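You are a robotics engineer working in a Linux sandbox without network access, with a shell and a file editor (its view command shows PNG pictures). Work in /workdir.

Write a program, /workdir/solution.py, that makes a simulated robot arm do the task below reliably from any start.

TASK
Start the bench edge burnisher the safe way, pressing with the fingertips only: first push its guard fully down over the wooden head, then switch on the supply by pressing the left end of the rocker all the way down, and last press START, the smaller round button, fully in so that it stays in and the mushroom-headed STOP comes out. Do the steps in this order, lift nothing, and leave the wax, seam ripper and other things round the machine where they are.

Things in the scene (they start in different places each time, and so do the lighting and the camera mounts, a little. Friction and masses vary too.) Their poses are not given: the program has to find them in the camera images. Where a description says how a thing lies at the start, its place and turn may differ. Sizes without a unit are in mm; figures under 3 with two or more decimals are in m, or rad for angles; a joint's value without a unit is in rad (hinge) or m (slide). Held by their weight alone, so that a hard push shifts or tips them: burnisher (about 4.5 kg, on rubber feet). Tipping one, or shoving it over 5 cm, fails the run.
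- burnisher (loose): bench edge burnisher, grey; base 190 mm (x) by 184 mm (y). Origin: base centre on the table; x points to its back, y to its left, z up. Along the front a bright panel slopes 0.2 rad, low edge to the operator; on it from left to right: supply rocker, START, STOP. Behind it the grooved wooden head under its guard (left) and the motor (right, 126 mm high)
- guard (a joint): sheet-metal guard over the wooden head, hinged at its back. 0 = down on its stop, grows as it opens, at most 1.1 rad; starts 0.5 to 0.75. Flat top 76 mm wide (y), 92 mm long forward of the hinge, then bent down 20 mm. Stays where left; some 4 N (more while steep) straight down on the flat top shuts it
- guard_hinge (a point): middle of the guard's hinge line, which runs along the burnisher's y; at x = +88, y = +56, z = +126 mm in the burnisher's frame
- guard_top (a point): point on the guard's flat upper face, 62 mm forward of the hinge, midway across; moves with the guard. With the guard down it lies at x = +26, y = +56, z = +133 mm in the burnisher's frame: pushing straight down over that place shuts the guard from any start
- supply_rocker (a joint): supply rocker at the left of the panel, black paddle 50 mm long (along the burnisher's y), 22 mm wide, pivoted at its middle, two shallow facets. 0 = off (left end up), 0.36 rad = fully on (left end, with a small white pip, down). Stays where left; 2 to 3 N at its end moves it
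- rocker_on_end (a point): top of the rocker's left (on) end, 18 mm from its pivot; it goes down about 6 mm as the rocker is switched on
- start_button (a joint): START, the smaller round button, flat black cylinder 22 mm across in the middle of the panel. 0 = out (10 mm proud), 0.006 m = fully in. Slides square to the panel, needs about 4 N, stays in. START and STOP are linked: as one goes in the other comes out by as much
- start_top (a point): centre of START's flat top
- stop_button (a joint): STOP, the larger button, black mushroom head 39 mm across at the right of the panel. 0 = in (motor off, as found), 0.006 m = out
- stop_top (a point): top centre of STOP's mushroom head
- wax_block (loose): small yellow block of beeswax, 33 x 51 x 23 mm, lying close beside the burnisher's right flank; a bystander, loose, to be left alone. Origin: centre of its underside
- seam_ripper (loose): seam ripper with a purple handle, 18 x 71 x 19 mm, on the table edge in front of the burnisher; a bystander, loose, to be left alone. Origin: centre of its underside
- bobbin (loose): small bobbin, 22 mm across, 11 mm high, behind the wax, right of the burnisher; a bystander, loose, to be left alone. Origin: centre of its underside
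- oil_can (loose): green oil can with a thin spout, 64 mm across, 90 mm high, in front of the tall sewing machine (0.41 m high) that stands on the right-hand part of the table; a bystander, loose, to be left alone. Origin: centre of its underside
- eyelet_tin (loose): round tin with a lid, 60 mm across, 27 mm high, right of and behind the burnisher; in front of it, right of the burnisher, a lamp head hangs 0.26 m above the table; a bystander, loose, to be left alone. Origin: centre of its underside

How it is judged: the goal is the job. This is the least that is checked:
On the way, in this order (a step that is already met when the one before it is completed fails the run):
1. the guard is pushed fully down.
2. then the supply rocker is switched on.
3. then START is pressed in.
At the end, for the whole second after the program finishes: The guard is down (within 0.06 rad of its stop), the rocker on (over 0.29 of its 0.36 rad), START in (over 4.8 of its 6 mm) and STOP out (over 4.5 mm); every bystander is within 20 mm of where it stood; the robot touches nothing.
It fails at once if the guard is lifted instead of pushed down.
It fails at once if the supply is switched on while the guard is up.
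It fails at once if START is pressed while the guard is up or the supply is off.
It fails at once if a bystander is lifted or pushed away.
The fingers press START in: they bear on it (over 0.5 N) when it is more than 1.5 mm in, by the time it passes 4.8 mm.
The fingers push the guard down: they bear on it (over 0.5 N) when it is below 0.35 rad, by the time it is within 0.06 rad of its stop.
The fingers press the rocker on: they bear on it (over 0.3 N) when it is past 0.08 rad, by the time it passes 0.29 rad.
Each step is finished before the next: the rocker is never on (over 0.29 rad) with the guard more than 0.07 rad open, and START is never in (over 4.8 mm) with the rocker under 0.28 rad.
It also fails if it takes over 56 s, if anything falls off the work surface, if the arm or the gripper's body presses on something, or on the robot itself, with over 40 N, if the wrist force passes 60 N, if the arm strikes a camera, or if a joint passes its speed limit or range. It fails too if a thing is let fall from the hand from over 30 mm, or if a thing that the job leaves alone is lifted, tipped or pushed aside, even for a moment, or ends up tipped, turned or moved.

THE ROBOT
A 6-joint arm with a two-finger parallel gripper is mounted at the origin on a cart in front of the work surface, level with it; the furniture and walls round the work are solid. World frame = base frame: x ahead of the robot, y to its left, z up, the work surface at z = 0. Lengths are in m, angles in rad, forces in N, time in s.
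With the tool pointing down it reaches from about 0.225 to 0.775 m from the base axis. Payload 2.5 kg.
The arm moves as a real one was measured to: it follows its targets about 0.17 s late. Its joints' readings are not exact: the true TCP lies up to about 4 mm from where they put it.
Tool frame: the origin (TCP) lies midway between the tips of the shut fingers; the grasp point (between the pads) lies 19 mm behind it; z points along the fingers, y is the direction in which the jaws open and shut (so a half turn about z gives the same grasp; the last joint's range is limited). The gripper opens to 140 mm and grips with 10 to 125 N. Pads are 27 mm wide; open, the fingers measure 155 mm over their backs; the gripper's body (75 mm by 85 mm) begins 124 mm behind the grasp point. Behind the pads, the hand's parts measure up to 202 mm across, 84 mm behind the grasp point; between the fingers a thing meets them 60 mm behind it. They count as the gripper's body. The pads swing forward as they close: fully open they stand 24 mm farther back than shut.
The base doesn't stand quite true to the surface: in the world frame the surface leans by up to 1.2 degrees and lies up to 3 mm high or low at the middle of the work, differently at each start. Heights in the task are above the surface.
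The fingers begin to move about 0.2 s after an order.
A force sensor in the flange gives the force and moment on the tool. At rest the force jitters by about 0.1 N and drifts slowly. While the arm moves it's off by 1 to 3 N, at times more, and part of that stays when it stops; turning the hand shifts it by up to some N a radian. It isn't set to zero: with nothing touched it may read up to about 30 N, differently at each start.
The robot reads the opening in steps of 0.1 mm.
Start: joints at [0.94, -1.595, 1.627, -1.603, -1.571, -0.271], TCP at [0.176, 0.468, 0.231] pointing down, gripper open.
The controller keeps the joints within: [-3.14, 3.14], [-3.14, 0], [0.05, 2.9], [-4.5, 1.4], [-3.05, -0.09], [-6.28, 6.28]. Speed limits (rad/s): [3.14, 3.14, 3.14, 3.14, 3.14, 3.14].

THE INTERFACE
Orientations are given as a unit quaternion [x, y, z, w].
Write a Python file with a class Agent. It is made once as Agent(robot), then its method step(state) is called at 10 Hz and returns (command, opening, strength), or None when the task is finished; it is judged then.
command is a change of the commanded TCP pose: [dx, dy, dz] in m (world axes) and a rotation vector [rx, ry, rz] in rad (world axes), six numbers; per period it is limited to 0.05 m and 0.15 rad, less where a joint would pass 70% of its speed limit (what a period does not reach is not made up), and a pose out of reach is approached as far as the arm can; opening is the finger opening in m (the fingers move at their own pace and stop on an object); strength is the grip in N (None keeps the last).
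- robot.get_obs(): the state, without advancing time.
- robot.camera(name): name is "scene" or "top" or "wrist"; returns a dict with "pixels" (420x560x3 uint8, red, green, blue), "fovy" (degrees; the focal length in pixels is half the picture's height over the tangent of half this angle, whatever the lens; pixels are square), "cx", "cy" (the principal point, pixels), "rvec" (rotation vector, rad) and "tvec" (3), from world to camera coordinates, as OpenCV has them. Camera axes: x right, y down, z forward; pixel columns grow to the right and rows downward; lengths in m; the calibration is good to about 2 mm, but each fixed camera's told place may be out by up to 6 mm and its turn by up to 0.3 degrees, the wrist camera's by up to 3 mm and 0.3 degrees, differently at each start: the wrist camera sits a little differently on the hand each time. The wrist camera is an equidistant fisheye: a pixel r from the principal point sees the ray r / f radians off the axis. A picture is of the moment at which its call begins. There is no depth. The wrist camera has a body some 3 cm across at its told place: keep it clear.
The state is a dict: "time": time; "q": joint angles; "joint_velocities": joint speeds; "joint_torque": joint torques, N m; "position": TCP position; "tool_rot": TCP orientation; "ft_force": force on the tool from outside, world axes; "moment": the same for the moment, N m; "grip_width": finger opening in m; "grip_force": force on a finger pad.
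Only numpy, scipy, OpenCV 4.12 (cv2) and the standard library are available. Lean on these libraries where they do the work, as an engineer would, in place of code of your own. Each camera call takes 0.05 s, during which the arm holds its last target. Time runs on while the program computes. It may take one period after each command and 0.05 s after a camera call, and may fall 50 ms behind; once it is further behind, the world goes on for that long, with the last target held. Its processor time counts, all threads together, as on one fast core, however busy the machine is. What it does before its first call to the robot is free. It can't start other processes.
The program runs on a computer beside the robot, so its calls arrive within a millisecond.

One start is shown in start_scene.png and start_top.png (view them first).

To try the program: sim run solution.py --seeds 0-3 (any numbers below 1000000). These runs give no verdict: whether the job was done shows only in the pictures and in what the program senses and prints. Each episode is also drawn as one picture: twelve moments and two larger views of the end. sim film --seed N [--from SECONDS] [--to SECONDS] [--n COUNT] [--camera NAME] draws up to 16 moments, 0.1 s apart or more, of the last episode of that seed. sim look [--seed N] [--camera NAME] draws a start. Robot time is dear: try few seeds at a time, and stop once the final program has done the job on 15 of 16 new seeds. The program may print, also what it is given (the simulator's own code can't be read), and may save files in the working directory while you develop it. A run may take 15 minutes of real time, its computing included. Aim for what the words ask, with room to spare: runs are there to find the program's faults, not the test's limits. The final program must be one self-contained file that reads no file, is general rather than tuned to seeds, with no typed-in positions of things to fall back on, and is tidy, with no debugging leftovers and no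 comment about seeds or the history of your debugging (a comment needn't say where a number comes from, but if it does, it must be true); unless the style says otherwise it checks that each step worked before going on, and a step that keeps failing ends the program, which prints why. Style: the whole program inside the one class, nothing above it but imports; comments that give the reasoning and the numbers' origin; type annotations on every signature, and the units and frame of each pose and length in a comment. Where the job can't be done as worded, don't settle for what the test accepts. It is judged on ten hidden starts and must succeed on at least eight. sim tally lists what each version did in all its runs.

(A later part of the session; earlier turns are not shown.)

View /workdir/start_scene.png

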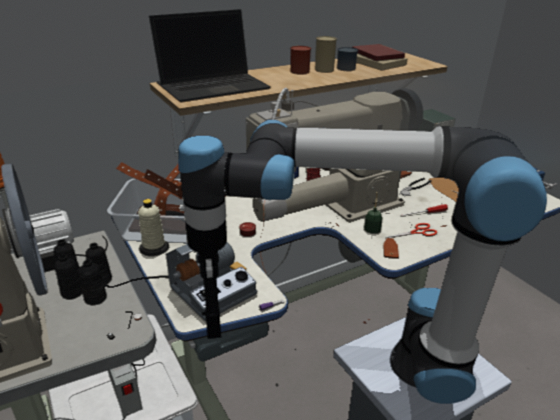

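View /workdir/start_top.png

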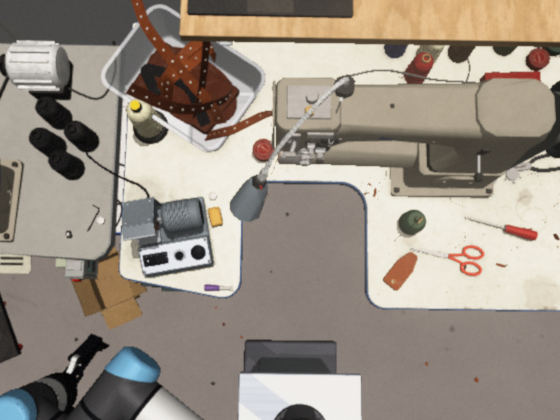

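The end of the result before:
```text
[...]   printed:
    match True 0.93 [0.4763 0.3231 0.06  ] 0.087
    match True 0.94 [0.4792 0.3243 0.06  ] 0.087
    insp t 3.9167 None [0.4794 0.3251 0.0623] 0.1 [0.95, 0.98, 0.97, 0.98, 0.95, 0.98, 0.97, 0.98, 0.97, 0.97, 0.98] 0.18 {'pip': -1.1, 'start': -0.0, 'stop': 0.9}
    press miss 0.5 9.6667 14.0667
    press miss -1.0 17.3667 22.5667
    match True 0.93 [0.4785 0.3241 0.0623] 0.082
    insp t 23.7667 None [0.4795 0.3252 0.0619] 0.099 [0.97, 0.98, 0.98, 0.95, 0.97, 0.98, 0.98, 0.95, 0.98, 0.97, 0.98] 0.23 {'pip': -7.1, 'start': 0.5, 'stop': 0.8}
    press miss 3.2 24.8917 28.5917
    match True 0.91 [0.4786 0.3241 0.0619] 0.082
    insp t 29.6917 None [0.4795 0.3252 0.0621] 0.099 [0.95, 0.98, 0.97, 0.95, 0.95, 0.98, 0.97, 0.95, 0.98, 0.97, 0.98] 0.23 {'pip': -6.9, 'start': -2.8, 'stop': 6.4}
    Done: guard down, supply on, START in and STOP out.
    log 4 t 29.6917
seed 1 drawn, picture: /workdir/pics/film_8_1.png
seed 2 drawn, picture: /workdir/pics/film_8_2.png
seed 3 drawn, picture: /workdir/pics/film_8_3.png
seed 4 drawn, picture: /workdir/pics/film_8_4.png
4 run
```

```bash
cd /workdir; ls d; python3 tr.py 4 | head -2; sim film --seed 3 --from 7 --to 31 --n 16 --camera wrist
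```

View /workdir/pics/film_8_3.png

```text
e0.pk
r3.pk
r4.pk
s0.pk
s1.pk
---
14.9:0.0/0 | 14.3:-0.3/0 | 13.2:0.7/1 | 11.9:0.8/2 | 10.8:0.2/2 | 10.0:0.6/2 | 9.5:0.8/2 | 9.1:0.4/1 | 8.7:0.6/2 | 8.4:0.4/1 | 8.1:0.4/2 | 7.8:0.4/1 | 7.5:0.2/1 | 7.2:-0.3/2 | 6.9:0.2/2 | 6.6:-0.2/2 | 6.3:0.1/2 | 6.0:0.3/2 | 5.7:0.0/2 | 5.4:0.0/2 | 5.1:0.2/2 | 4.8:0.1/2 | 4.5:0.1/2 | 4.2:-0.2/2 | 3.9:0.1/2 | 3.6:0.3/2 | 3.3:0.8/2 | 3.0:0.8/2 | 2.7:1.1/2 | 2.4:0.8/3 | 2.1:0.9/2 | 1.8:1.2/2 | 1.5:0.9/3 | 1.2:0.6/3 | 0.9:0.8/2 | 0.6:0.9/2 | 0.3:0.8/2 | -0.0:0.7/2 | -0.3:0.6/2 | -0.6:0.6/2 | -0.9:-0.0/2 | -1.2:0.1/2 | -1.4:2.9/3 | -1.5:5.5/4 | -1.6:8.6/5 | -1.6:11.2/6 | -1.7:14.0/8 | -1.7:12.1/7 | -1.3:-0.3/2 | 0.1:-2.5/1 | 3.9:-1.9/1 | 8.6:-2.2/1
picture: /workdir/pics/part_1_3.png
```

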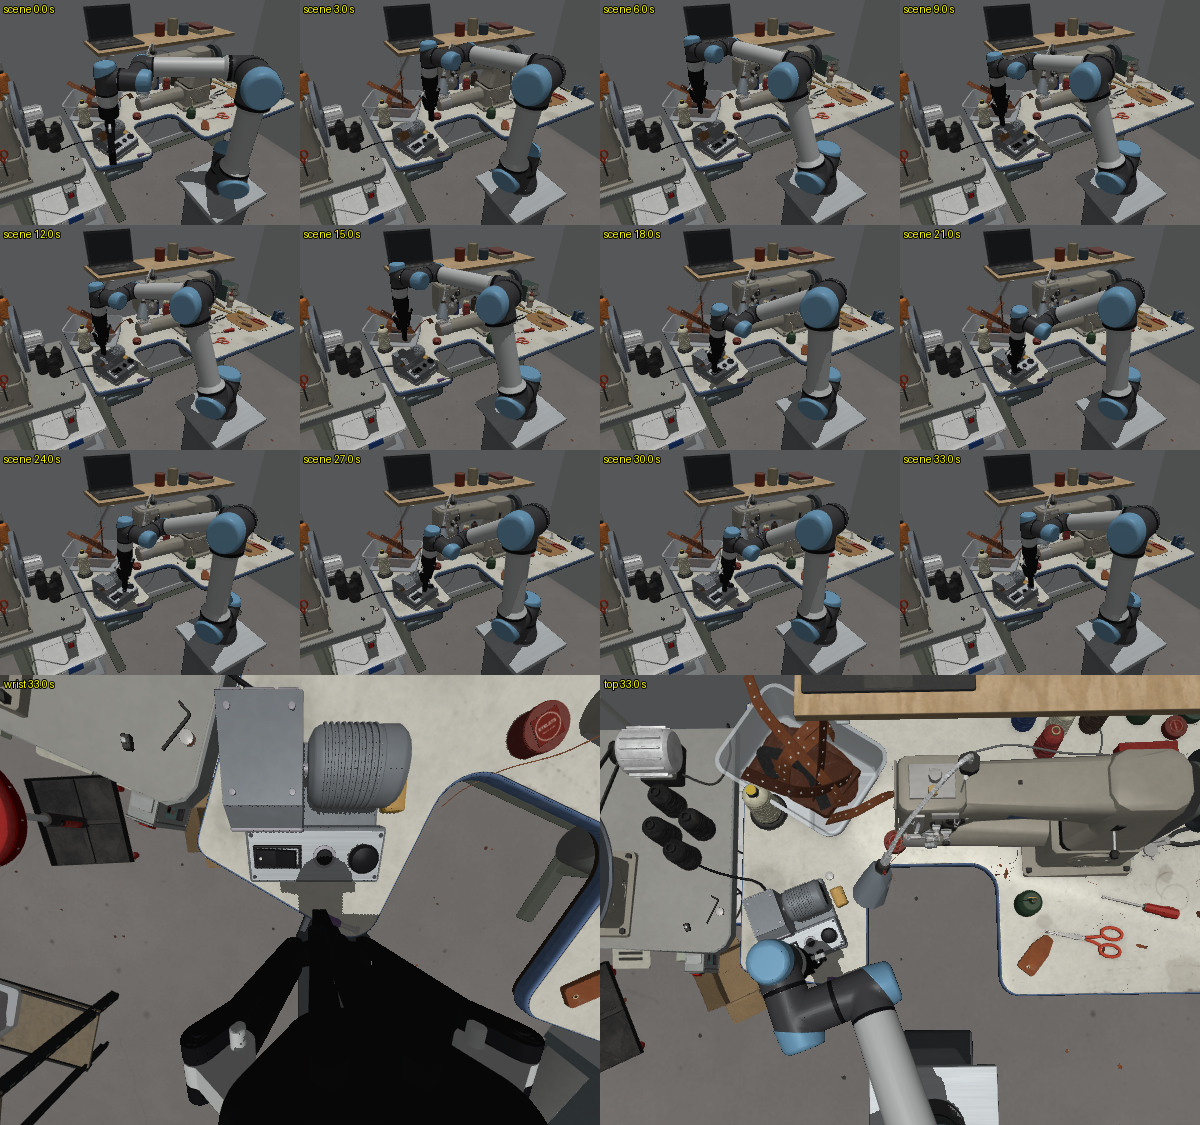

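View /workdir/pics/part_1_3.png

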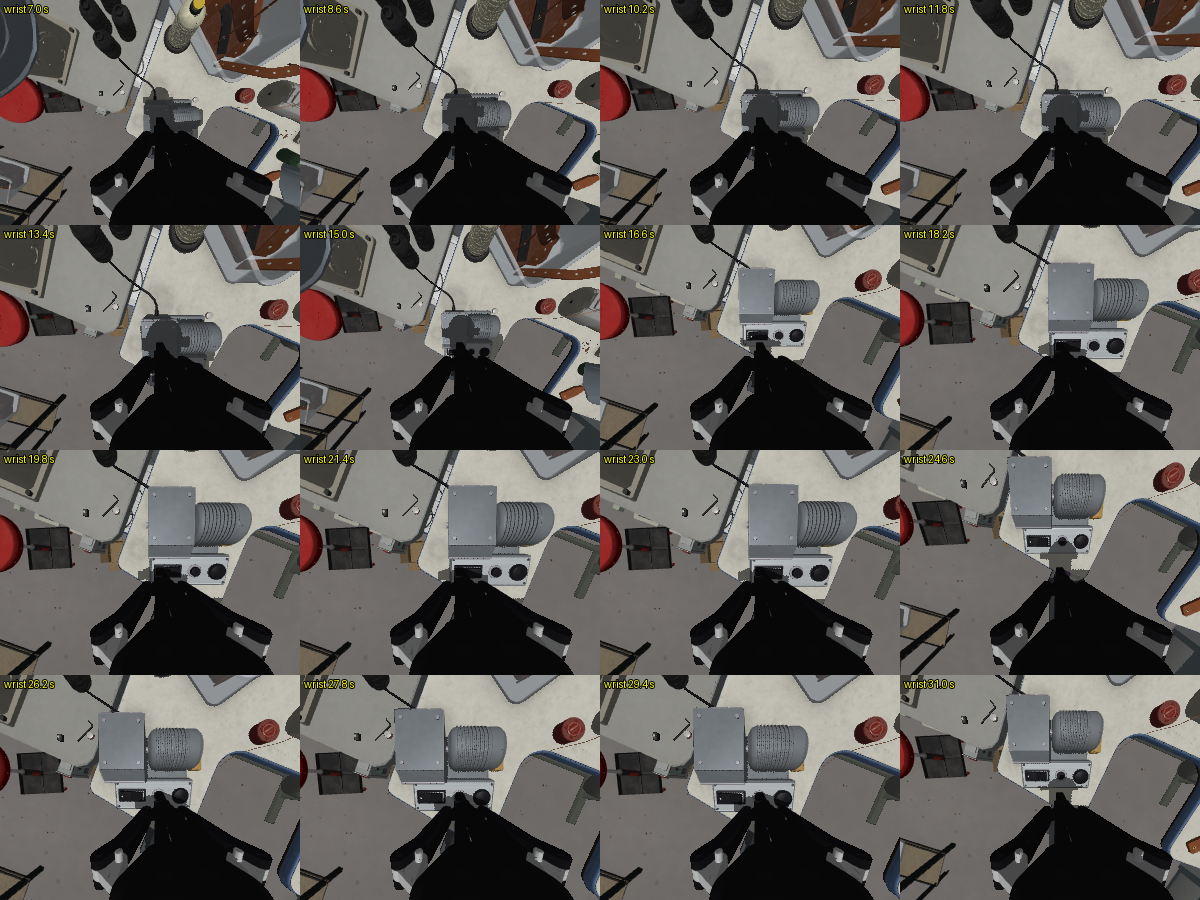

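```bash
cd /workdir; python3 - <<'E'
s=open('solution.py').read()
def rep(a,b):
    global s
    assert a in s,a
    s=s.replace(a,b)
def sub(a,b,new):
    global s
    s=s[:s.index(a)]+new+s[s.index(b):]
for l in ("        self.score = score\n","        self.scores.append(round(score, 2))\n","        self.resid = np.abs(fit.fun).max()\n","        self.scores = []\n"): rep(l,"")
sub("    # Geometry.","    PERIOD =",'''    # Geometry. "Measured" means found by test pictures of, and touches on, the machine.
    PANEL_SLOPE = Rotation.from_euler("y", -0.2)  # panel to machine frame, from the task
    PANEL_MIDDLE = np.array([-0.055, 0.0, 0.060])  # m, the task's burnisher frame, measured
    # m, machine frame: the task's guard_top with the guard down.
    GUARD_TOP = np.array([0.026, 0.056, 0.133]) - PANEL_MIDDLE
    # m, panel frame; all measured, except the buttons' diameters, which the task gives.
    PLATE_SIZE = (0.066, 0.176)
    SCREWS = np.array([[x, y, 0.0] for x in (-0.028, 0.028) for y in (-0.083, 0.083)])
    SCREW_DIAMETER = 0.005
    BEZEL_Y, BEZEL_SIZE = 0.050, (0.0305, 0.0625)  # the rocker pivots at the bezel's middle
    PIP, PIP_DIAMETER = np.array([0.0, 0.0664, 0.0162]), 0.004  # rocker off
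    START, START_DIAMETER = np.array([0.0, -0.012, 0.0053]), 0.022  # mid-outline, button out
    STOP, STOP_DIAMETER = np.array([0.0, -0.0612, 0.0055]), 0.039  # mid-outline, button in
    TRAVEL = 0.006  # m, of the rocker's end and of both buttons, from the task

    # Where the TCP ends each press; m, panel frame, heights measured. On the rocker it aims
    # 20 mm from the pivot, so the 14 mm thick tip keeps a good lever arm even when 4 mm out.
    ROCKER_PRESSED = np.array([0.0, BEZEL_Y + 0.020, 0.0085])
    START_PRESSED = np.array([0.0, START[1], 0.004])

    # TCP place for wrist pictures; m, machine frame. From here neither the fingers nor the
    # guard, open or shut, hide the panel.
    LOOKOUT = np.array([-0.066, 0.0, 0.070])
    # TCP height for passing over the guard; m, machine frame. Opened 0.75 rad, the guard
    # stands about 0.135 m above the panel's middle.
    OVER_GUARD = 0.170

''')
rep('''        self.heights: dict[str, float] = {}  # controls above their starting places; m
''','''        # How far each control seems above its modelled place; m, along the panel's z.
        self.heights: dict[str, float] = {}
        self.first_heights: dict[str, float] = {}  # the same before anything was pressed
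''')
rep('''self.find_machine)
''','''self.find_machine)
        # Come in above the guard's height, and go down only in front of the machine.
        yield from self.move(self.above(self.LOOKOUT), self.upright())
        yield from self.look()
        self.first_heights = dict(self.heights)
''')
sub("    def find_machine","    def shut_guard",'''    def find_machine(self) -> Motion:
        yield np.zeros(6)  # a period passes, so that each try gets a fresh picture
        picture = self.robot.camera("top")
        # Search 0.6 m round the spot the camera looks at, through a full turn.
        eye, axes = self.camera_pose(picture)
        sight = axes.apply([0.0, 0.0, 1.0])
        spot = eye + sight * (self.PANEL_MIDDLE[2] - eye[2]) / sight[2]
        if not self.match_panel(picture, spot, 0.6, 0.003, np.radians(np.arange(0, 360, 5))):
            return "the top camera does not show it"
        return None

    def look(self) -> Motion:
        """Inspects the panel from the lookout. If that fails it tries 30 mm to either side,
        which moves the hand's shadow."""
        for side in (0.0, 0.030, -0.030):
            yield from self.move(self.in_world(self.LOOKOUT + [0.0, side, 0.0]), self.upright())
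            fault = self.inspect()
            if fault is None:
                return
        raise RuntimeError(fault)

''')
sub("    def switch_on","    def press_on_panel",'''    def switch_on(self) -> Motion:
        fault = yield from self.press_on_panel(self.ROCKER_PRESSED)
        # The end stop shows that it went all the way; the picture, that it stayed.
        print(f"The rocker's pip has sunk {-self.rise('pip') * 1000:.1f} mm.")
        if -self.rise("pip") < self.TRAVEL / 2:
            return fault or "the rocker has not stayed on"
        return fault

    def press_start(self) -> Motion:
        fault = yield from self.press_on_panel(self.START_PRESSED)
        # STOP rises by the travel, and the middle of START's outline sinks by half of it.
        # Their difference cancels most of the camera's error; half of it is asked for.
        gain = self.rise("STOP") - self.rise("START")
        print(f"STOP has risen {gain * 1000:.1f} mm against START.")
        if gain < 1.5 * self.TRAVEL / 2:
            return fault or "START has not stayed in with STOP out"
        return fault

    def rise(self, name: str) -> float:
        """How far a control has risen since the first look; m, along the panel's z."""
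        return self.heights[name] - self.first_heights[name]

''')
rep('''        yield from self.move(self.in_world(self.LOOKOUT), self.upright())
        unseen = self.inspect()
        return self.stop_fault(miss) or unseen
''','''        yield from self.look()
        return self.stop_fault(miss)
''')
rep('''        if abs(miss) > self.DOUBT:
            return f"the fingers were stopped {miss * 1000:+.0f} mm from the end stop"
        return None
''','''        print(f"A stop was felt {miss * 1000:+.1f} mm from the expected height.")
        return "the fingers were stopped at the wrong height" if abs(miss) > self.DOUBT else None
''')
rep('("pip", self.PIP, 0.004)','("pip", self.PIP, self.PIP_DIAMETER)'); rep('("start", self','("START", self'); rep('("stop", self','("STOP", self')
rep('f"the {name} control was not found"','f"{name} was not found on the panel"')
rep('''        if score < 0.65:
''','''        if score < 0.6:  # the panel scores 0.8 or more, even when partly in shadow
''')
rep('''        if score < 0.5:
''','''        if score < 0.5:  # a spot scores about 0.8 or more, even with a shadow across it
''')
rep('''        model = self.PANEL_SLOPE.apply(self.SCREWS[found])
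''','''        model = self.PANEL_SLOPE.apply(self.SCREWS[found])  # m, machine frame
''')
rep('''        seen = self.PANEL_SLOPE.apply([spots[i] for i in found])
''','''        seen = self.PANEL_SLOPE.apply([spots[i] for i in found])  # m, machine frame
''')
sub('            """Pixel errors after','        self.origin = self.origin + fit','''            """Pixel errors after a shift (first three; m, world) and a yaw (last; rad)."""
            turned = (self.heading * Rotation.from_euler("z", change[3])).apply(model)
            return (self.project(picture, self.origin + change[:3] + turned) - pixels).ravel()

        # Four points on a small plate hardly show the table's lean, so it is left out.
        fit = least_squares(errors, np.zeros(4))
        if np.abs(fit.fun).max() > 2.0:  # pixels; a good fit stays under one
            return False
''')
rep('''        yaws = self.heading.as_euler''','''        # The top camera's estimate is good to some 15 mm and one of its 5 degree steps.
        yaws = self.heading.as_euler''')
rep('''    def shift(self, offset: np.ndarray, turn: Any = (0.0, 0.0, 0.0)) -> Motion:''','''    def shift(self, offset: np.ndarray, turn: np.ndarray = np.zeros(3)) -> Motion:''')
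rep('''        # At these speeds no joint nears its limit, so no command is cut short.''','''        # With turns at 0.6 rad/s no joint nears its speed limit, so no command is cut short.''')
rep('''        near = self.in_world(self.GUARD_TOP + [0.0, 0.0, 0.014])
''','''        near = self.in_world(self.GUARD_TOP + [0.0, 0.0, 0.014])  # all three in m, world
''')
rep('''0.0, 0.030])
        square''','''0.0, 0.030])  # m, machine frame
        square''')
rep('''sight[2]
''','''sight[2]  # m, world
''')
open('solution.py','w').write(s)
E
cat solution.py; sim run solution.py --seeds 100-103
```

```text
from typing import Any, Callable, Generator, Optional

import cv2
import numpy as np
from scipy.optimize import least_squares
from scipy.spatial.transform import Rotation


class Agent:
    """Starts the burnisher with the shut fingertips: guard, then rocker, then START.

    The top camera finds the control panel roughly, and the wrist camera fixes its pose
    from its four corner screws. Each part is then pushed until the force sensor feels its
    end stop, and the step is checked before the next one begins.

    Lengths are in m, angles in rad, forces in N, times in s. Frames:
      world    the robot's base frame.
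      machine  the burnisher's axes (x to its back, y to its left, z up), with the origin
               moved to the middle of the panel's four screw heads.
      panel    the machine frame tipped by the panel's slope, so z is the panel's normal.

    The job is written as generators that yield one TCP command per control period.
    """

    Motion = Generator[np.ndarray, None, Any]

    # Geometry. "Measured" means found by test pictures of, and touches on, the machine.
    PANEL_SLOPE = Rotation.from_euler("y", -0.2)  # panel to machine frame, from the task
    PANEL_MIDDLE = np.array([-0.055, 0.0, 0.060])  # m, the task's burnisher frame, measured
    # m, machine frame: the task's guard_top with the guard down.
    GUARD_TOP = np.array([0.026, 0.056, 0.133]) - PANEL_MIDDLE
    # m, panel frame; all measured, except the buttons' diameters, which the task gives.
    PLATE_SIZE = (0.066, 0.176)
    SCREWS = np.array([[x, y, 0.0] for x in (-0.028, 0.028) for y in (-0.083, 0.083)])
    SCREW_DIAMETER = 0.005
    BEZEL_Y, BEZEL_SIZE = 0.050, (0.0305, 0.0625)  # the rocker pivots at the bezel's middle
    PIP, PIP_DIAMETER = np.array([0.0, 0.0664, 0.0162]), 0.004  # rocker off
    START, START_DIAMETER = np.array([0.0, -0.012, 0.0053]), 0.022  # mid-outline, button out
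    STOP, STOP_DIAMETER = np.array([0.0, -0.0612, 0.0055]), 0.039  # mid-outline, button in
    TRAVEL = 0.006  # m, of the rocker's end and of both buttons, from the task

    # Where the TCP ends each press; m, panel frame, heights measured. On the rocker it aims
    # 20 mm from the pivot, so the 14 mm thick tip keeps a good lever arm even when 4 mm out.
    ROCKER_PRESSED = np.array([0.0, BEZEL_Y + 0.020, 0.0085])
    START_PRESSED = np.array([0.0, START[1], 0.004])

    # TCP place for wrist pictures; m, machine frame. From here neither the fingers nor the
    # guard, open or shut, hide the panel.
    LOOKOUT = np.array([-0.066, 0.0, 0.070])
    # TCP height for passing over the guard; m, machine frame. Opened 0.75 rad, the guard
    # stands about 0.135 m above the panel's middle.
    OVER_GUARD = 0.170

    PERIOD = 0.1  # s
    STOP_FORCE = 12.0  # N: above the 4 N a part needs plus the sensor's 3 N error in motion
    BUMP_FORCE = 25.0  # N: nothing should resist this much on the way
    CREEP = 0.003  # m/s: with the arm's lag, under 1 mm is pushed on after a stop is met
    # m: how far a stop may lie from its expected height (camera mount, joints, table's lean)
    DOUBT = 0.008
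    TRIES = 3
    LAST_TRY = 44.0  # s: a try that begins later might not end within the 56 s allowed

    def __init__(self, robot: Any) -> None:
        self.robot = robot
        self.state: dict = {}
        self.target = np.zeros(3)  # commanded TCP position; m, world
        self.target_rot = Rotation.identity()  # commanded tool to world
        self.origin = np.zeros(3)  # machine frame's origin; m, world
        self.heading = Rotation.identity()  # machine to world
        # How far each control seems above its modelled place; m, along the panel's z.
        self.heights: dict[str, float] = {}
        self.first_heights: dict[str, float] = {}  # the same before anything was pressed
        self.job = self.run()

    def step(self, state: dict) -> Optional[tuple[np.ndarray, float, float]]:
        self.state = state
        try:
            # The fingers stay shut, gripping firmly (60 N) so that they make one stiff tip.
            return next(self.job), 0.0, 60.0
        except StopIteration:
            print("Done: guard down, supply on, START in and STOP out.")
        except RuntimeError as reason:
            print(f"Stopped: {reason}.")
        return None

    # ------------------------------------------------------------------ the job

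    def run(self) -> Motion:
        self.target = np.array(self.state["position"])
        self.target_rot = Rotation.from_quat(self.state["tool_rot"])
        yield from self.insist("finding the panel", self.find_machine)
        # Come in above the guard's height, and go down only in front of the machine.
        yield from self.move(self.above(self.LOOKOUT), self.upright())
        yield from self.look()
        self.first_heights = dict(self.heights)
        yield from self.insist("shutting the guard", self.shut_guard)
        yield from self.insist("switching the supply on", self.switch_on)
        yield from self.insist("pressing START", self.press_start)

    def insist(self, name: str, attempt: Callable[[], Motion]) -> Motion:
        """Repeats a step until it works. A step returns None, or else what went wrong."""
        fault = None
        for _ in range(self.TRIES):
            if self.state["time"] > self.LAST_TRY:
                raise RuntimeError(f"no time is left for {name}")
            fault = yield from attempt()
            if fault is None:
                return
            print(f"A try at {name} failed: {fault}.")
        raise RuntimeError(f"{name} failed {self.TRIES} times, the last because {fault}")

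    def find_machine(self) -> Motion:
        yield np.zeros(6)  # a period passes, so that each try gets a fresh picture
        picture = self.robot.camera("top")
        # Search 0.6 m round the spot the camera looks at, through a full turn.
        eye, axes = self.camera_pose(picture)
        sight = axes.apply([0.0, 0.0, 1.0])
        spot = eye + sight * (self.PANEL_MIDDLE[2] - eye[2]) / sight[2]  # m, world
        if not self.match_panel(picture, spot, 0.6, 0.003, np.radians(np.arange(0, 360, 5))):
            return "the top camera does not show it"
        return None

    def look(self) -> Motion:
        """Inspects the panel from the lookout. If that fails it tries 30 mm to either side,
        which moves the hand's shadow."""
        for side in (0.0, 0.030, -0.030):
            yield from self.move(self.in_world(self.LOOKOUT + [0.0, side, 0.0]), self.upright())
            fault = self.inspect()
            if fault is None:
                return
        raise RuntimeError(fault)

    def shut_guard(self) -> Motion:
        # Coming straight down, the flat tip can land on the steep guard's bend, where
        # friction nearly locks it. So it starts nearer the hinge, lands on the flat top,
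        # and goes down and forward as the guard does; only the last 14 mm are vertical.
        front = self.above(self.LOOKOUT)
        behind = self.above(self.GUARD_TOP + [0.040, 0.0, 0.0])
        near = self.in_world(self.GUARD_TOP + [0.0, 0.0, 0.014])  # all three in m, world
        yield from self.move(front, self.upright(), settle=False)
        yield from self.move(behind, self.upright())
        yield from self.move(near, self.upright(), speed=0.03, settle=False)
        miss = yield from self.press(self.in_world(self.GUARD_TOP))
        yield from self.move(self.above(self.GUARD_TOP), self.upright(), settle=False)
        yield from self.move(front, self.upright(), settle=False)
        return self.stop_fault(miss)

    def switch_on(self) -> Motion:
        fault = yield from self.press_on_panel(self.ROCKER_PRESSED)
        # The end stop shows that it went all the way; the picture, that it stayed.
        print(f"The rocker's pip has sunk {-self.rise('pip') * 1000:.1f} mm.")
        if -self.rise("pip") < self.TRAVEL / 2:
            return fault or "the rocker has not stayed on"
        return fault

    def press_start(self) -> Motion:
        fault = yield from self.press_on_panel(self.START_PRESSED)
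        # STOP rises by the travel, and the middle of START's outline sinks by half of it.
        # Their difference cancels most of the camera's error; half of it is asked for.
        gain = self.rise("STOP") - self.rise("START")
        print(f"STOP has risen {gain * 1000:.1f} mm against START.")
        if gain < 1.5 * self.TRAVEL / 2:
            return fault or "START has not stayed in with STOP out"
        return fault

    def rise(self, name: str) -> float:
        """How far a control has risen since the first look; m, along the panel's z."""
        return self.heights[name] - self.first_heights[name]

    def press_on_panel(self, end: np.ndarray) -> Motion:
        """Presses square to the panel down to `end` (m, panel frame), then takes a look."""
        # 30 mm above its pressed place the tip is well clear of all three controls.
        hover = self.PANEL_SLOPE.apply(end + [0.0, 0.0, 0.030])  # m, machine frame
        square = self.heading * self.PANEL_SLOPE * Rotation.from_euler("x", np.pi)
        yield from self.move(self.in_world(hover), square)
        miss = yield from self.press(self.in_world(self.PANEL_SLOPE.apply(end)))
        yield from self.look()
        return self.stop_fault(miss)

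    def stop_fault(self, miss: Optional[float]) -> Optional[str]:
        """Judges a stop that was felt `miss` (m) short of where it belongs."""
        if miss is None:
            return "no end stop was felt"
        print(f"A stop was felt {miss * 1000:+.1f} mm from the expected height.")
        return "the fingers were stopped at the wrong height" if abs(miss) > self.DOUBT else None

    # ------------------------------------------------------------------ motion

    def in_world(self, point: np.ndarray) -> np.ndarray:
        """Machine frame to world; m."""
        return self.origin + self.heading.apply(point)

    def above(self, point: np.ndarray) -> np.ndarray:
        """The place (m, world) over `point` (m, machine frame) that clears the open guard."""
        return self.in_world(np.array([point[0], point[1], self.OVER_GUARD]))

    def upright(self) -> Rotation:
        """Tool to world: pointing down, the tip's thin side along the rocker's length."""
        return self.heading * Rotation.from_euler("x", np.pi)

    def tool_force(self) -> np.ndarray:
        """Force on the tool; N, tool frame, in which the sensor's offset stays put."""
        return Rotation.from_quat(self.state["tool_rot"]).inv().apply(self.state["ft_force"])

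    def shift(self, offset: np.ndarray, turn: np.ndarray = np.zeros(3)) -> Motion:
        """One period's command: `offset` (m) and rotation vector `turn` (rad), world axes."""
        self.target = self.target + offset
        self.target_rot = Rotation.from_rotvec(turn) * self.target_rot
        yield np.concatenate([offset, turn])

    def move(self, place: np.ndarray, rot: Rotation, speed: float = 0.15,
             settle: bool = True) -> Motion:
        """Moves the TCP in a line to `place` (m, world) and `rot` (tool to world), at a mean
        `speed` (m/s). Backs off and gives up if something resists hard."""
        offset, turn = place - self.target, (rot * self.target_rot.inv()).as_rotvec()
        # With turns at 0.6 rad/s no joint nears its speed limit, so no command is cut short.
        duration = max(np.linalg.norm(offset) / speed, np.linalg.norm(turn) / 0.6, 0.4)
        phases = np.linspace(0.0, np.pi, int(np.ceil(duration / self.PERIOD)) + 1)
        zero = self.tool_force()
        for share in np.diff(-np.cos(phases) / 2):
            yield from self.shift(share * offset, share * turn)
            if np.linalg.norm(self.tool_force() - zero) > self.BUMP_FORCE:
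                for _ in range(4):
                    yield from self.shift(-share * offset, -share * turn)
                raise RuntimeError("the hand bumped into something")
        if settle:
            yield from self.settle()

    def settle(self) -> Motion:
        """Waits up to 2 s for the lagging arm to come to rest at its target."""
        for _ in range(20):
            yield np.zeros(6)
            there = np.linalg.norm(self.state["position"] - self.target) < 0.0005
            if there and np.abs(self.state["joint_velocities"]).max() < 0.005:
                return
        raise RuntimeError("the arm did not reach its target")

    def press(self, end: np.ndarray) -> Motion:
        """Pushes along the fingers onto a stop expected at `end` (m, world), and backs out.
        Returns how far short of `end` the stop was felt (m), or None if it was not."""
        home, axis = self.target, self.target_rot.apply([0.0, 0.0, 1.0])
        zero = self.tool_force()[2]
        miss = None
        while (left := (end - self.target) @ axis) > -self.DOUBT - 0.002:
            if zero - self.tool_force()[2] > self.STOP_FORCE:
                miss = float((end - self.state["position"]) @ axis)
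                break
            # Slow down from 40 mm/s so as to be creeping wherever the stop may be.
            speed = np.clip(3.0 * (left - self.DOUBT), self.CREEP, 0.040)
            yield from self.shift(axis * speed * self.PERIOD)
        yield from self.shift(-0.002 * axis)  # takes the load off at once
        yield from self.move(home, self.target_rot, settle=False)
        return miss

    # ------------------------------------------------------------------ vision

    @staticmethod
    def camera_pose(picture: dict) -> tuple[np.ndarray, Rotation]:
        """The camera's place (m, world) and its camera-to-world rotation."""
        axes = Rotation.from_rotvec(picture["rvec"]).inv()
        return -axes.apply(picture["tvec"]), axes

    @staticmethod
    def project(picture: dict, points: np.ndarray) -> np.ndarray:
        """Pixels (column, row) at which N x 3 points (m, world) appear."""
        seen = Rotation.from_rotvec(picture["rvec"]).apply(points) + picture["tvec"]
        focal = len(picture["pixels"]) / 2 / np.tan(np.radians(picture["fovy"]) / 2)
        lens = np.array([[focal, 0, picture["cx"]], [0, focal, picture["cy"]], [0, 0, 1]])
        if picture.get("fisheye"):
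            # Without distortion terms, OpenCV's fisheye model is the equidistant one.
            flat = (seen[:, :2] / seen[:, 2:])[None]
            return cv2.fisheye.distortPoints(flat, lens, np.zeros(4))[0]
        return (seen @ lens.T)[:, :2] / seen[:, 2:]

    def flatten(self, picture: dict, middle: np.ndarray, axes: Rotation, radius: float,
                pitch: float) -> np.ndarray:
        """A square, grey, true-to-scale view of the xy plane of `axes` through `middle` (m,
        world), reaching `radius` (m) each way at `pitch` m a pixel; rows x, columns y."""
        half = round(radius / pitch)
        x, y = np.mgrid[-half:half + 1, -half:half + 1] * pitch
        points = middle + axes.apply(np.c_[x.ravel(), y.ravel(), np.zeros(x.size)])
        pixels = self.project(picture, points).reshape(*x.shape, 2).astype(np.float32)
        grey = cv2.cvtColor(picture["pixels"], cv2.COLOR_RGB2GRAY).astype(np.float32)
        return cv2.remap(grey, pixels, None, cv2.INTER_LINEAR, borderMode=cv2.BORDER_REFLECT)

    def panel_pattern(self, pitch: float) -> np.ndarray:
        """The bright plate with its three black controls, at `pitch` m a pixel."""
        rows, columns = (int(size / 2 / pitch) for size in self.PLATE_SIZE)
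        x, y = np.mgrid[-rows:rows + 1, -columns:columns + 1] * pitch
        dark = (abs(x) < self.BEZEL_SIZE[0] / 2) & (abs(y - self.BEZEL_Y) < self.BEZEL_SIZE[1] / 2)
        dark |= np.hypot(x, y - self.START[1]) < self.START_DIAMETER / 2
        dark |= np.hypot(x, y - self.STOP[1]) < self.STOP_DIAMETER / 2
        return cv2.GaussianBlur((~dark).astype(np.float32), (0, 0), 0.7)

    def match_panel(self, picture: dict, middle: np.ndarray, radius: float, pitch: float,
                    yaws: np.ndarray) -> bool:
        """Sets the machine frame to the panel's best match within `radius` (m) of `middle`
        (m, world) among the `yaws` (rad, world). False if nothing matches well."""
        # The logarithm makes a shadow's edge weak beside the edges of the black controls.
        view = np.log(self.flatten(picture, middle, Rotation.identity(), radius, pitch) + 20)
        pattern = self.panel_pattern(pitch)
        half = len(view) // 2
        matches = []
        for yaw in yaws:
            spin = cv2.getRotationMatrix2D((half, half), -np.degrees(yaw), 1.0)
            turned = cv2.warpAffine(view, spin, view.shape, borderMode=cv2.BORDER_REFLECT)
            scores = cv2.matchTemplate(turned, pattern, cv2.TM_CCOEFF_NORMED)
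            # Beyond the inscribed circle the turned view holds only mirrored copies.
            centre = (scores.shape[1] // 2, scores.shape[0] // 2)
            inside = cv2.circle(np.zeros(scores.shape, np.uint8), centre, min(centre), 1, -1)
            _, score, _, (column, row) = cv2.minMaxLoc(scores, inside)
            matches.append((score, yaw, row - centre[1], column - centre[0]))
        score, yaw, row, column = max(matches)
        if score < 0.6:  # the panel scores 0.8 or more, even when partly in shadow
            return False
        self.heading = Rotation.from_euler("z", yaw)
        self.origin = middle + self.heading.apply([row * pitch, column * pitch, 0.0])
        return True

    def find_spot(self, picture: dict, point: np.ndarray, diameter: float, reach: float,
                  bright: bool = False) -> Optional[np.ndarray]:
        """Finds a round spot, `diameter` (m) across, within `reach` (m) of `point` (m, panel
        frame). Returns where it appears in that point's plane (m, panel frame), or None."""
        pitch, rim = diameter / 40, 0.25 * diameter
        radius = reach + diameter / 2 + rim
        view = np.log(20 + self.flatten(picture, self.in_world(self.PANEL_SLOPE.apply(point)),
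                                        self.heading * self.PANEL_SLOPE, radius, pitch))
        half = round((diameter / 2 + rim) / pitch)
        disc = np.hypot(*np.mgrid[-half:half + 1, -half:half + 1]) * pitch < diameter / 2
        pattern = cv2.GaussianBlur((disc == bright).astype(np.float32), (0, 0), 0.0005 / pitch)
        scores = cv2.matchTemplate(view, pattern, cv2.TM_CCOEFF_NORMED)
        # Enlarging the scores places their peak between pixels.
        scores = cv2.resize(scores, None, fx=5, fy=5, interpolation=cv2.INTER_LANCZOS4)
        _, score, _, (column, row) = cv2.minMaxLoc(scores)
        if score < 0.5:  # a spot scores about 0.8 or more, even with a shadow across it
            return None
        return point + pitch / 5 * np.array([row - len(scores) // 2, column - len(scores) // 2, 0])

    def fit_screws(self, picture: dict, reach: float) -> bool:
        """Refines the machine frame from the screws, sought within `reach` (m) of where it
        puts them. False unless at least three are found and agree with the panel's shape."""
        spots = [self.find_spot(picture, s, self.SCREW_DIAMETER, reach) for s in self.SCREWS]
        found = [i for i, spot in enumerate(spots) if spot is not None]
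        if len(found) < 3:
            return False
        seen = self.PANEL_SLOPE.apply([spots[i] for i in found])  # m, machine frame
        pixels = self.project(picture, self.in_world(seen))
        model = self.PANEL_SLOPE.apply(self.SCREWS[found])  # m, machine frame

        def errors(change: np.ndarray) -> np.ndarray:
            """Pixel errors after a shift (first three; m, world) and a yaw (last; rad)."""
            turned = (self.heading * Rotation.from_euler("z", change[3])).apply(model)
            return (self.project(picture, self.origin + change[:3] + turned) - pixels).ravel()

        # Four points on a small plate hardly show the table's lean, so it is left out.
        fit = least_squares(errors, np.zeros(4))
        if np.abs(fit.fun).max() > 2.0:  # pixels; a good fit stays under one
            return False
        self.origin = self.origin + fit.x[:3]
        self.heading = self.heading * Rotation.from_euler("z", fit.x[3])
        return True

    def inspect(self) -> Optional[str]:
        """From the lookout, updates the machine frame and the heights of the controls.
        Returns None, or else what could not be seen."""
        picture = dict(self.robot.camera("wrist"), fisheye=True)
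        # The top camera's estimate is good to some 15 mm and one of its 5 degree steps.
        yaws = self.heading.as_euler("zyx")[0] + np.radians(np.arange(-8, 9))
        if not self.match_panel(picture, self.origin, 0.125, 0.001, yaws):
            return "the wrist camera does not show the panel"
        if not (self.fit_screws(picture, 0.006) and self.fit_screws(picture, 0.002)):
            return "the panel's screws were not found"
        eye = (self.heading * self.PANEL_SLOPE).inv().apply(
            self.camera_pose(picture)[0] - self.origin)  # m, panel frame
        for name, point, diameter in (("pip", self.PIP, self.PIP_DIAMETER),
                                      ("START", self.START, self.START_DIAMETER),
                                      ("STOP", self.STOP, self.STOP_DIAMETER)):
            spot = self.find_spot(picture, point, diameter, 0.005, bright=name == "pip")
            if spot is None:
                return f"{name} was not found on the panel"
            # No control moves along the panel's x, and the camera looks down aslant in x,
            # so the height is that at which its line of sight crosses x = 0.
            self.heights[name] = float((eye[2] - spot[2]) * spot[0] / (spot[0] - eye[0]))
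        return None
seed 100: ran (33.12 s, 0.32 s of it while the program computed)
  peaks (forces smoothed over 0.04 s; joint_speed as a share of its limit): {'wrist_N': 18.73, 'joint_speed': 0.29}
  printed:
    A stop was felt -1.5 mm from the expected height.
    A stop was felt -0.9 mm from the expected height.
    The rocker's pip has sunk 6.2 mm.
    A stop was felt -0.6 mm from the expected height.
    STOP has risen 8.6 mm against START.
    Done: guard down, supply on, START in and STOP out.
seed 101: ran (33.9 s, 0.4 s of it while the program computed)
  peaks (forces smoothed over 0.04 s; joint_speed as a share of its limit): {'wrist_N': 16.73, 'joint_speed': 0.31}
  printed:
    A stop was felt -1.1 mm from the expected height.
    A stop was felt -2.6 mm from the expected height.
    The rocker's pip has sunk 7.5 mm.
    A stop was felt -1.3 mm from the expected height.
    STOP has risen 8.9 mm against START.
    Done: guard down, supply on, START in and STOP out.
seed 102: ran (28.66 s, 0.46 s of it while the program computed)
  peaks (forces smoothed over 0.04 s; joint_speed as a share of its limit): {'wrist_N': 17.8, 'joint_speed': 0.31}
  printed:
    A stop was felt +3.1 mm from the expected height.
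    A stop was felt +3.1 mm from the expected height.
    The rocker's pip has sunk 7.1 mm.
    A stop was felt +2.8 mm from the expected height.
    STOP has risen 8.8 mm against START.
    Done: guard down, supply on, START in and STOP out.
seed 103: ran (31.71 s, 0.41 s of it while the program computed)
  peaks (forces smoothed over 0.04 s; joint_speed as a share of its limit): {'wrist_N': 17.25, 'joint_speed': 0.31}
  printed:
    A stop was felt +0.3 mm from the expected height.
    A stop was felt -0.4 mm from the expected height.
    The rocker's pip has sunk 6.3 mm.
    A stop was felt -0.2 mm from the expected height.
    STOP has risen 8.6 mm against START.
    Done: guard down, supply on, START in and STOP out.
seed 100 drawn, picture: /workdir/pics/film_12_100.png
seed 101 drawn, picture: /workdir/pics/film_12_101.png
seed 102 drawn, picture: /workdir/pics/film_12_102.png
seed 103 drawn, picture: /workdir/pics/film_12_103.png
4 run
```

```bash
cd /workdir; sim run solution.py --seeds 104-109 | grep -v drawn
```

```text
seed 104: ran (33.03 s, 0.23 s of it while the program computed)
  peaks (forces smoothed over 0.04 s; joint_speed as a share of its limit): {'wrist_N': 16.66, 'joint_speed': 0.3}
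  printed:
    A stop was felt -1.1 mm from the expected height.
    A stop was felt -0.6 mm from the expected height.
    The rocker's pip has sunk 5.2 mm.
    A stop was felt -1.4 mm from the expected height.
    STOP has risen 8.4 mm against START.
    Done: guard down, supply on, START in and STOP out.
seed 105: ran (32.67 s, 0.17 s of it while the program computed)
  peaks (forces smoothed over 0.04 s; joint_speed as a share of its limit): {'wrist_N': 16.73, 'joint_speed': 0.3}
  printed:
    A stop was felt -1.7 mm from the expected height.
    A stop was felt -0.6 mm from the expected height.
    The rocker's pip has sunk 6.0 mm.
    A stop was felt -0.7 mm from the expected height.
    STOP has risen 7.6 mm against START.
    Done: guard down, supply on, START in and STOP out.
seed 106: ran (32.12 s, 0.12 s of it while the program computed)
  peaks (forces smoothed over 0.04 s; joint_speed as a share of its limit): {'wrist_N': 18.27, 'joint_speed': 0.31}
  printed:
    A stop was felt +0.4 mm from the expected height.
    A stop was felt -0.7 mm from the expected height.
    The rocker's pip has sunk 6.8 mm.
    A stop was felt -0.4 mm from the expected height.
    STOP has risen 9.1 mm against START.
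    Done: guard down, supply on, START in and STOP out.
seed 107: ran (31.77 s, 0.17 s of it while the program computed)
  peaks (forces smoothed over 0.04 s; joint_speed as a share of its limit): {'wrist_N': 20.06, 'joint_speed': 0.31}
  printed:
    A stop was felt -0.7 mm from the expected height.
    A stop was felt +0.1 mm from the expected height.
    The rocker's pip has sunk 7.3 mm.
    A stop was felt +0.7 mm from the expected height.
    STOP has risen 9.3 mm against START.
    Done: guard down, supply on, START in and STOP out.
seed 108: ran (29.7 s, 0.2 s of it while the program computed)
  peaks (forces smoothed over 0.04 s; joint_speed as a share of its limit): {'wrist_N': 19.8, 'joint_speed': 0.31}
  printed:
    A stop was felt +3.3 mm from the expected height.
    A stop was felt +1.5 mm from the expected height.
    The rocker's pip has sunk 7.0 mm.
    A stop was felt +1.5 mm from the expected height.
    STOP has risen 9.7 mm against START.
    Done: guard down, supply on, START in and STOP out.
seed 109: ran (33.0 s, 0.3 s of it while the program computed)
  peaks (forces smoothed over 0.04 s; joint_speed as a share of its limit): {'wrist_N': 17.77, 'joint_speed': 0.3}
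  printed:
    A stop was felt -1.6 mm from the expected height.
    A stop was felt -1.6 mm from the expected height.
    The rocker's pip has sunk 7.6 mm.
    A stop was felt -0.7 mm from the expected height.
    STOP has risen 9.2 mm against START.
    Done: guard down, supply on, START in and STOP out.
6 run
```

```bash
cd /workdir; sim run solution.py --seeds 110-115 | grep -v drawn; python3 - <<'E'
import cv2,glob,numpy as np
fs=[glob.glob(f'pics/film_*_{s}.png')[0] for s in range(100,116)]
im=[cv2.imread(f) for f in fs]
w=[cv2.resize(i[675:935,170:470],None,fx=1.5,fy=1.5) for i in im]
cv2.imwrite('m.png',np.vstack([np.hstack(w[k:k+4]) for k in range(0,16,4)]))
E
sim tally
```

View /workdir/m.png

```text
seed 110: ran (33.07 s, 0.17 s of it while the program computed)
  peaks (forces smoothed over 0.04 s; joint_speed as a share of its limit): {'wrist_N': 17.78, 'joint_speed': 0.31}
  printed:
    A stop was felt -0.4 mm from the expected height.
    A stop was felt -2.1 mm from the expected height.
    The rocker's pip has sunk 8.0 mm.
    A stop was felt -1.9 mm from the expected height.
    STOP has risen 11.4 mm against START.
    Done: guard down, supply on, START in and STOP out.
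seed 111: ran (32.82 s, 0.32 s of it while the program computed)
  peaks (forces smoothed over 0.04 s; joint_speed as a share of its limit): {'wrist_N': 15.65, 'joint_speed': 0.31}
  printed:
    A stop was felt -1.9 mm from the expected height.
    A stop was felt -1.5 mm from the expected height.
    The rocker's pip has sunk 6.9 mm.
    A stop was felt -0.6 mm from the expected height.
    STOP has risen 8.8 mm against START.
    Done: guard down, supply on, START in and STOP out.
seed 112: ran (32.82 s, 0.12 s of it while the program computed)
  peaks (forces smoothed over 0.04 s; joint_speed as a share of its limit): {'wrist_N': 18.07, 'joint_speed': 0.29}
  printed:
    A stop was felt -0.7 mm from the expected height.
    A stop was felt -1.5 mm from the expected height.
    The rocker's pip has sunk 7.1 mm.
    A stop was felt -0.4 mm from the expected height.
    STOP has risen 9.6 mm against START.
    Done: guard down, supply on, START in and STOP out.
seed 113: ran (31.33 s, 0.13 s of it while the program computed)
  peaks (forces smoothed over 0.04 s; joint_speed as a share of its limit): {'wrist_N': 18.48, 'joint_speed': 0.31}
  printed:
    A stop was felt -0.3 mm from the expected height.
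    A stop was felt +0.6 mm from the expected height.
    The rocker's pip has sunk 5.6 mm.
    A stop was felt -0.1 mm from the expected height.
    STOP has risen 9.3 mm against START.
    Done: guard down, supply on, START in and STOP out.
seed 114: ran (30.94 s, 0.14 s of it while the program computed)
  peaks (forces smoothed over 0.04 s; joint_speed as a share of its limit): {'wrist_N': 18.48, 'joint_speed': 0.31}
  printed:
    A stop was felt +0.9 mm from the expected height.
    A stop was felt +0.2 mm from the expected height.
    The rocker's pip has sunk 7.7 mm.
    A stop was felt +1.3 mm from the expected height.
    STOP has risen 9.1 mm against START.
    Done: guard down, supply on, START in and STOP out.
seed 115: ran (29.0 s)
  peaks (forces smoothed over 0.04 s; joint_speed as a share of its limit): {'wrist_N': 17.64, 'joint_speed': 0.31}
  printed:
    A stop was felt +1.3 mm from the expected height.
    A stop was felt +2.5 mm from the expected height.
    The rocker's pip has sunk 7.6 mm.
    A stop was felt +3.1 mm from the expected height.
    STOP has risen 8.9 mm against START.
    Done: guard down, supply on, START in and STOP out.
6 run
version 1, p0.py: 2 runs, on seeds 0-1; peak wrist force 0 N, highest fall 0 mm, largest shift of a thing to be left alone 0 mm
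version 2, p1.py: 1 runs, on seeds 0; peak wrist force 2 N, highest fall 0 mm, largest shift of a thing to be left alone 0 mm
version 3, dbg.py: 1 runs, on seeds 0; peak wrist force 18 N, highest fall 0 mm, largest shift of a thing to be left alone 0 mm
version 4, dbg.py: 4 runs, on seeds 1-4; peak wrist force 20 N, highest fall 0 mm, largest shift of a thing to be left alone 0 mm
version 5, solution.py as it stands: 16 runs, on seeds 100-115; peak wrist force 20 N, highest fall 0 mm, largest shift of a thing to be left alone 0 mm
```

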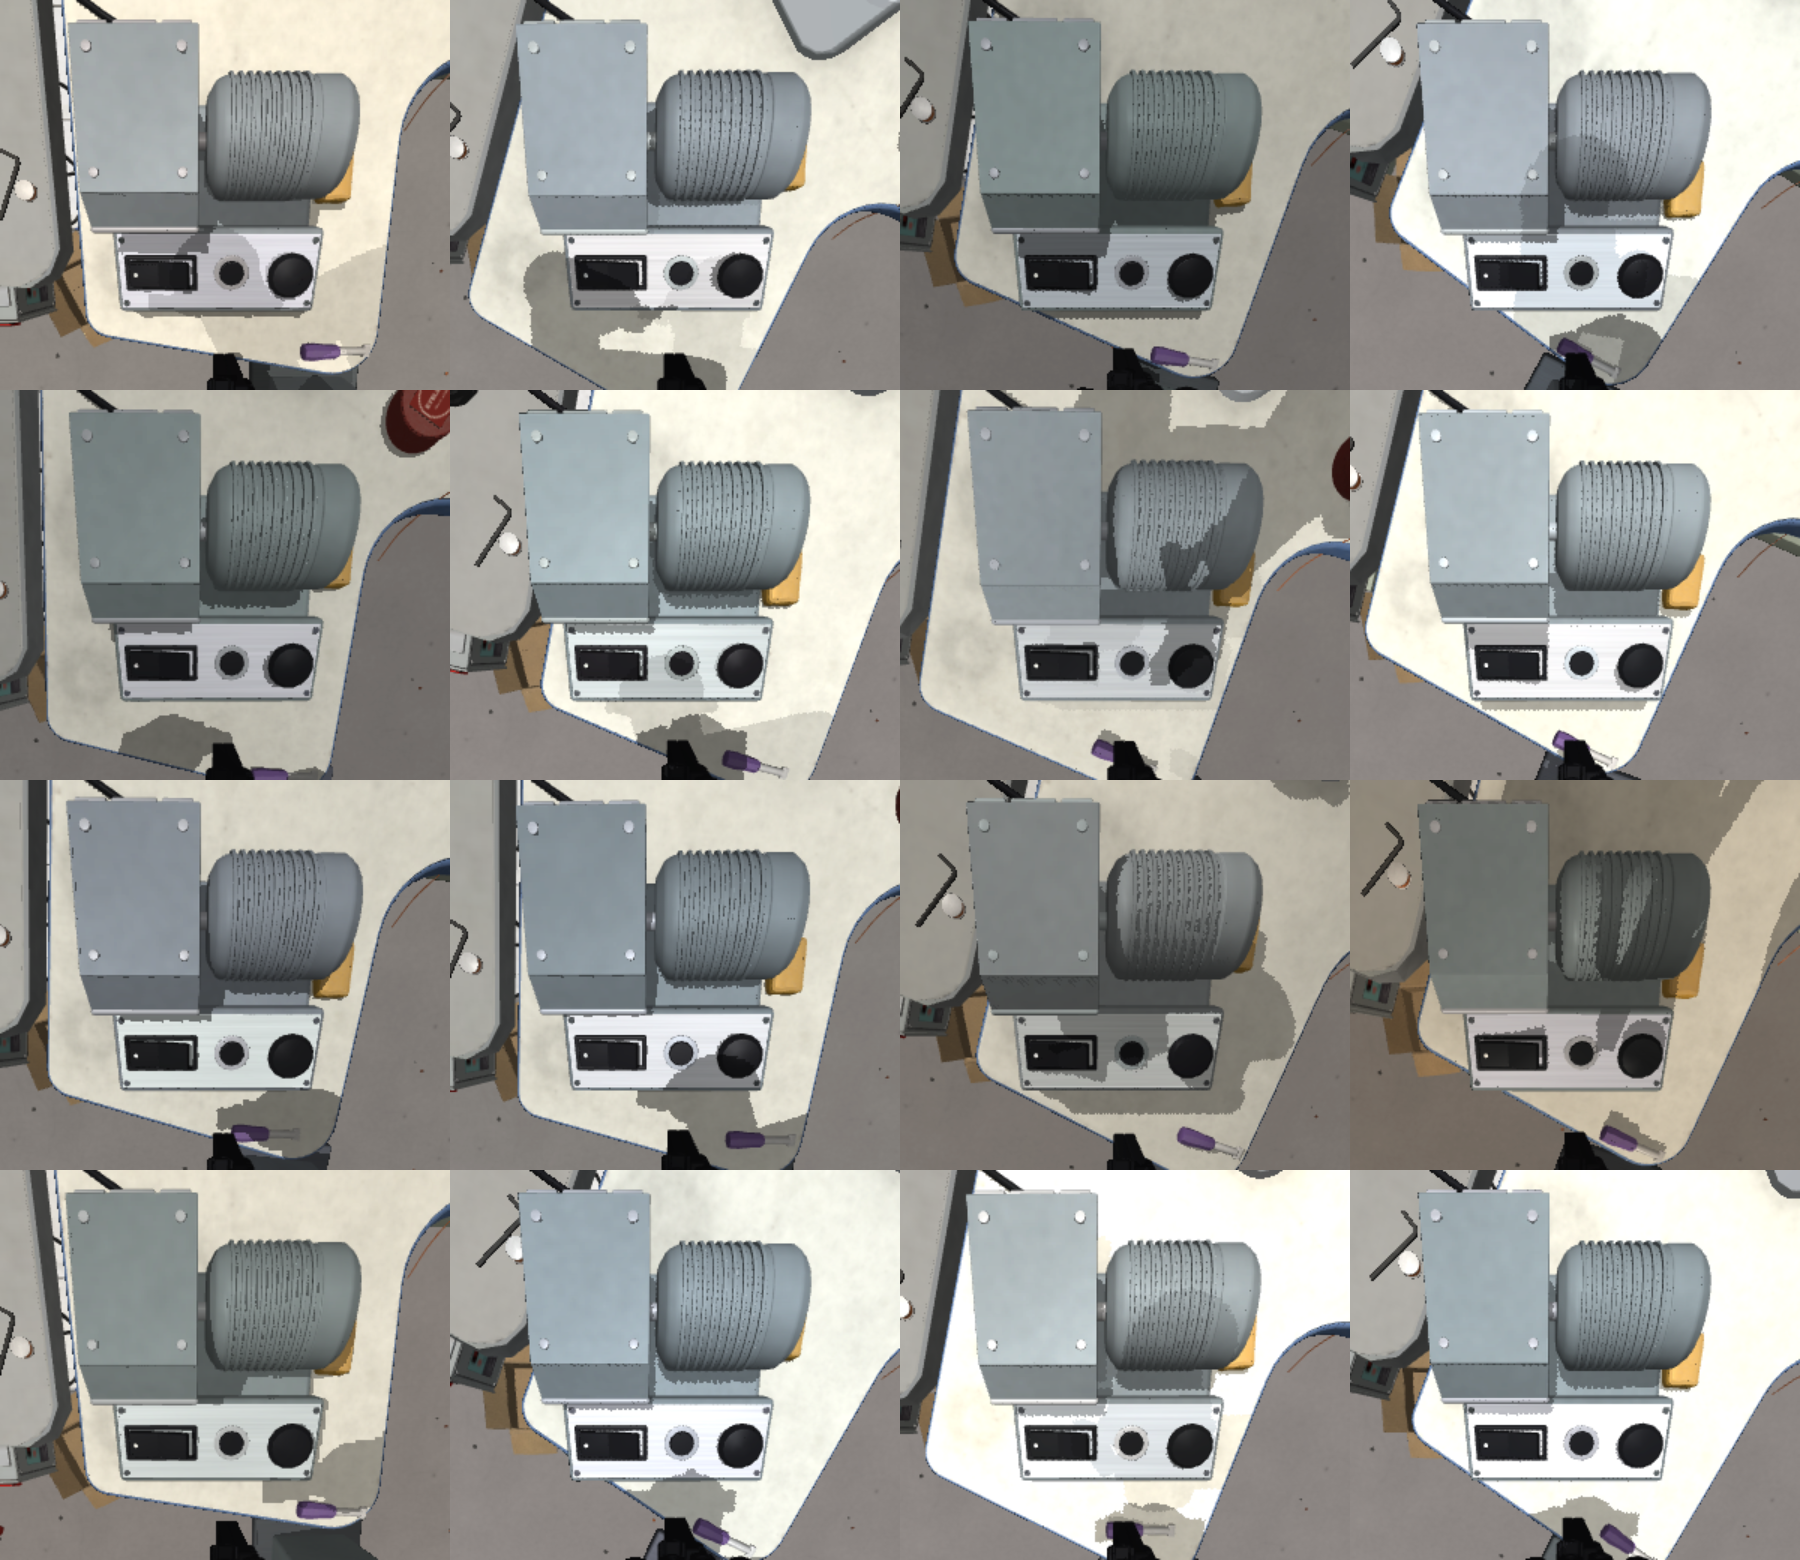

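```bash
cd /workdir; rm -rf d __pycache__ p0.py p1.py ba.py off.py tr.py dbg.py dbg_tail.py m.png; ls
```

```text
pics
solution.py
start_scene.png
start_top.png
```

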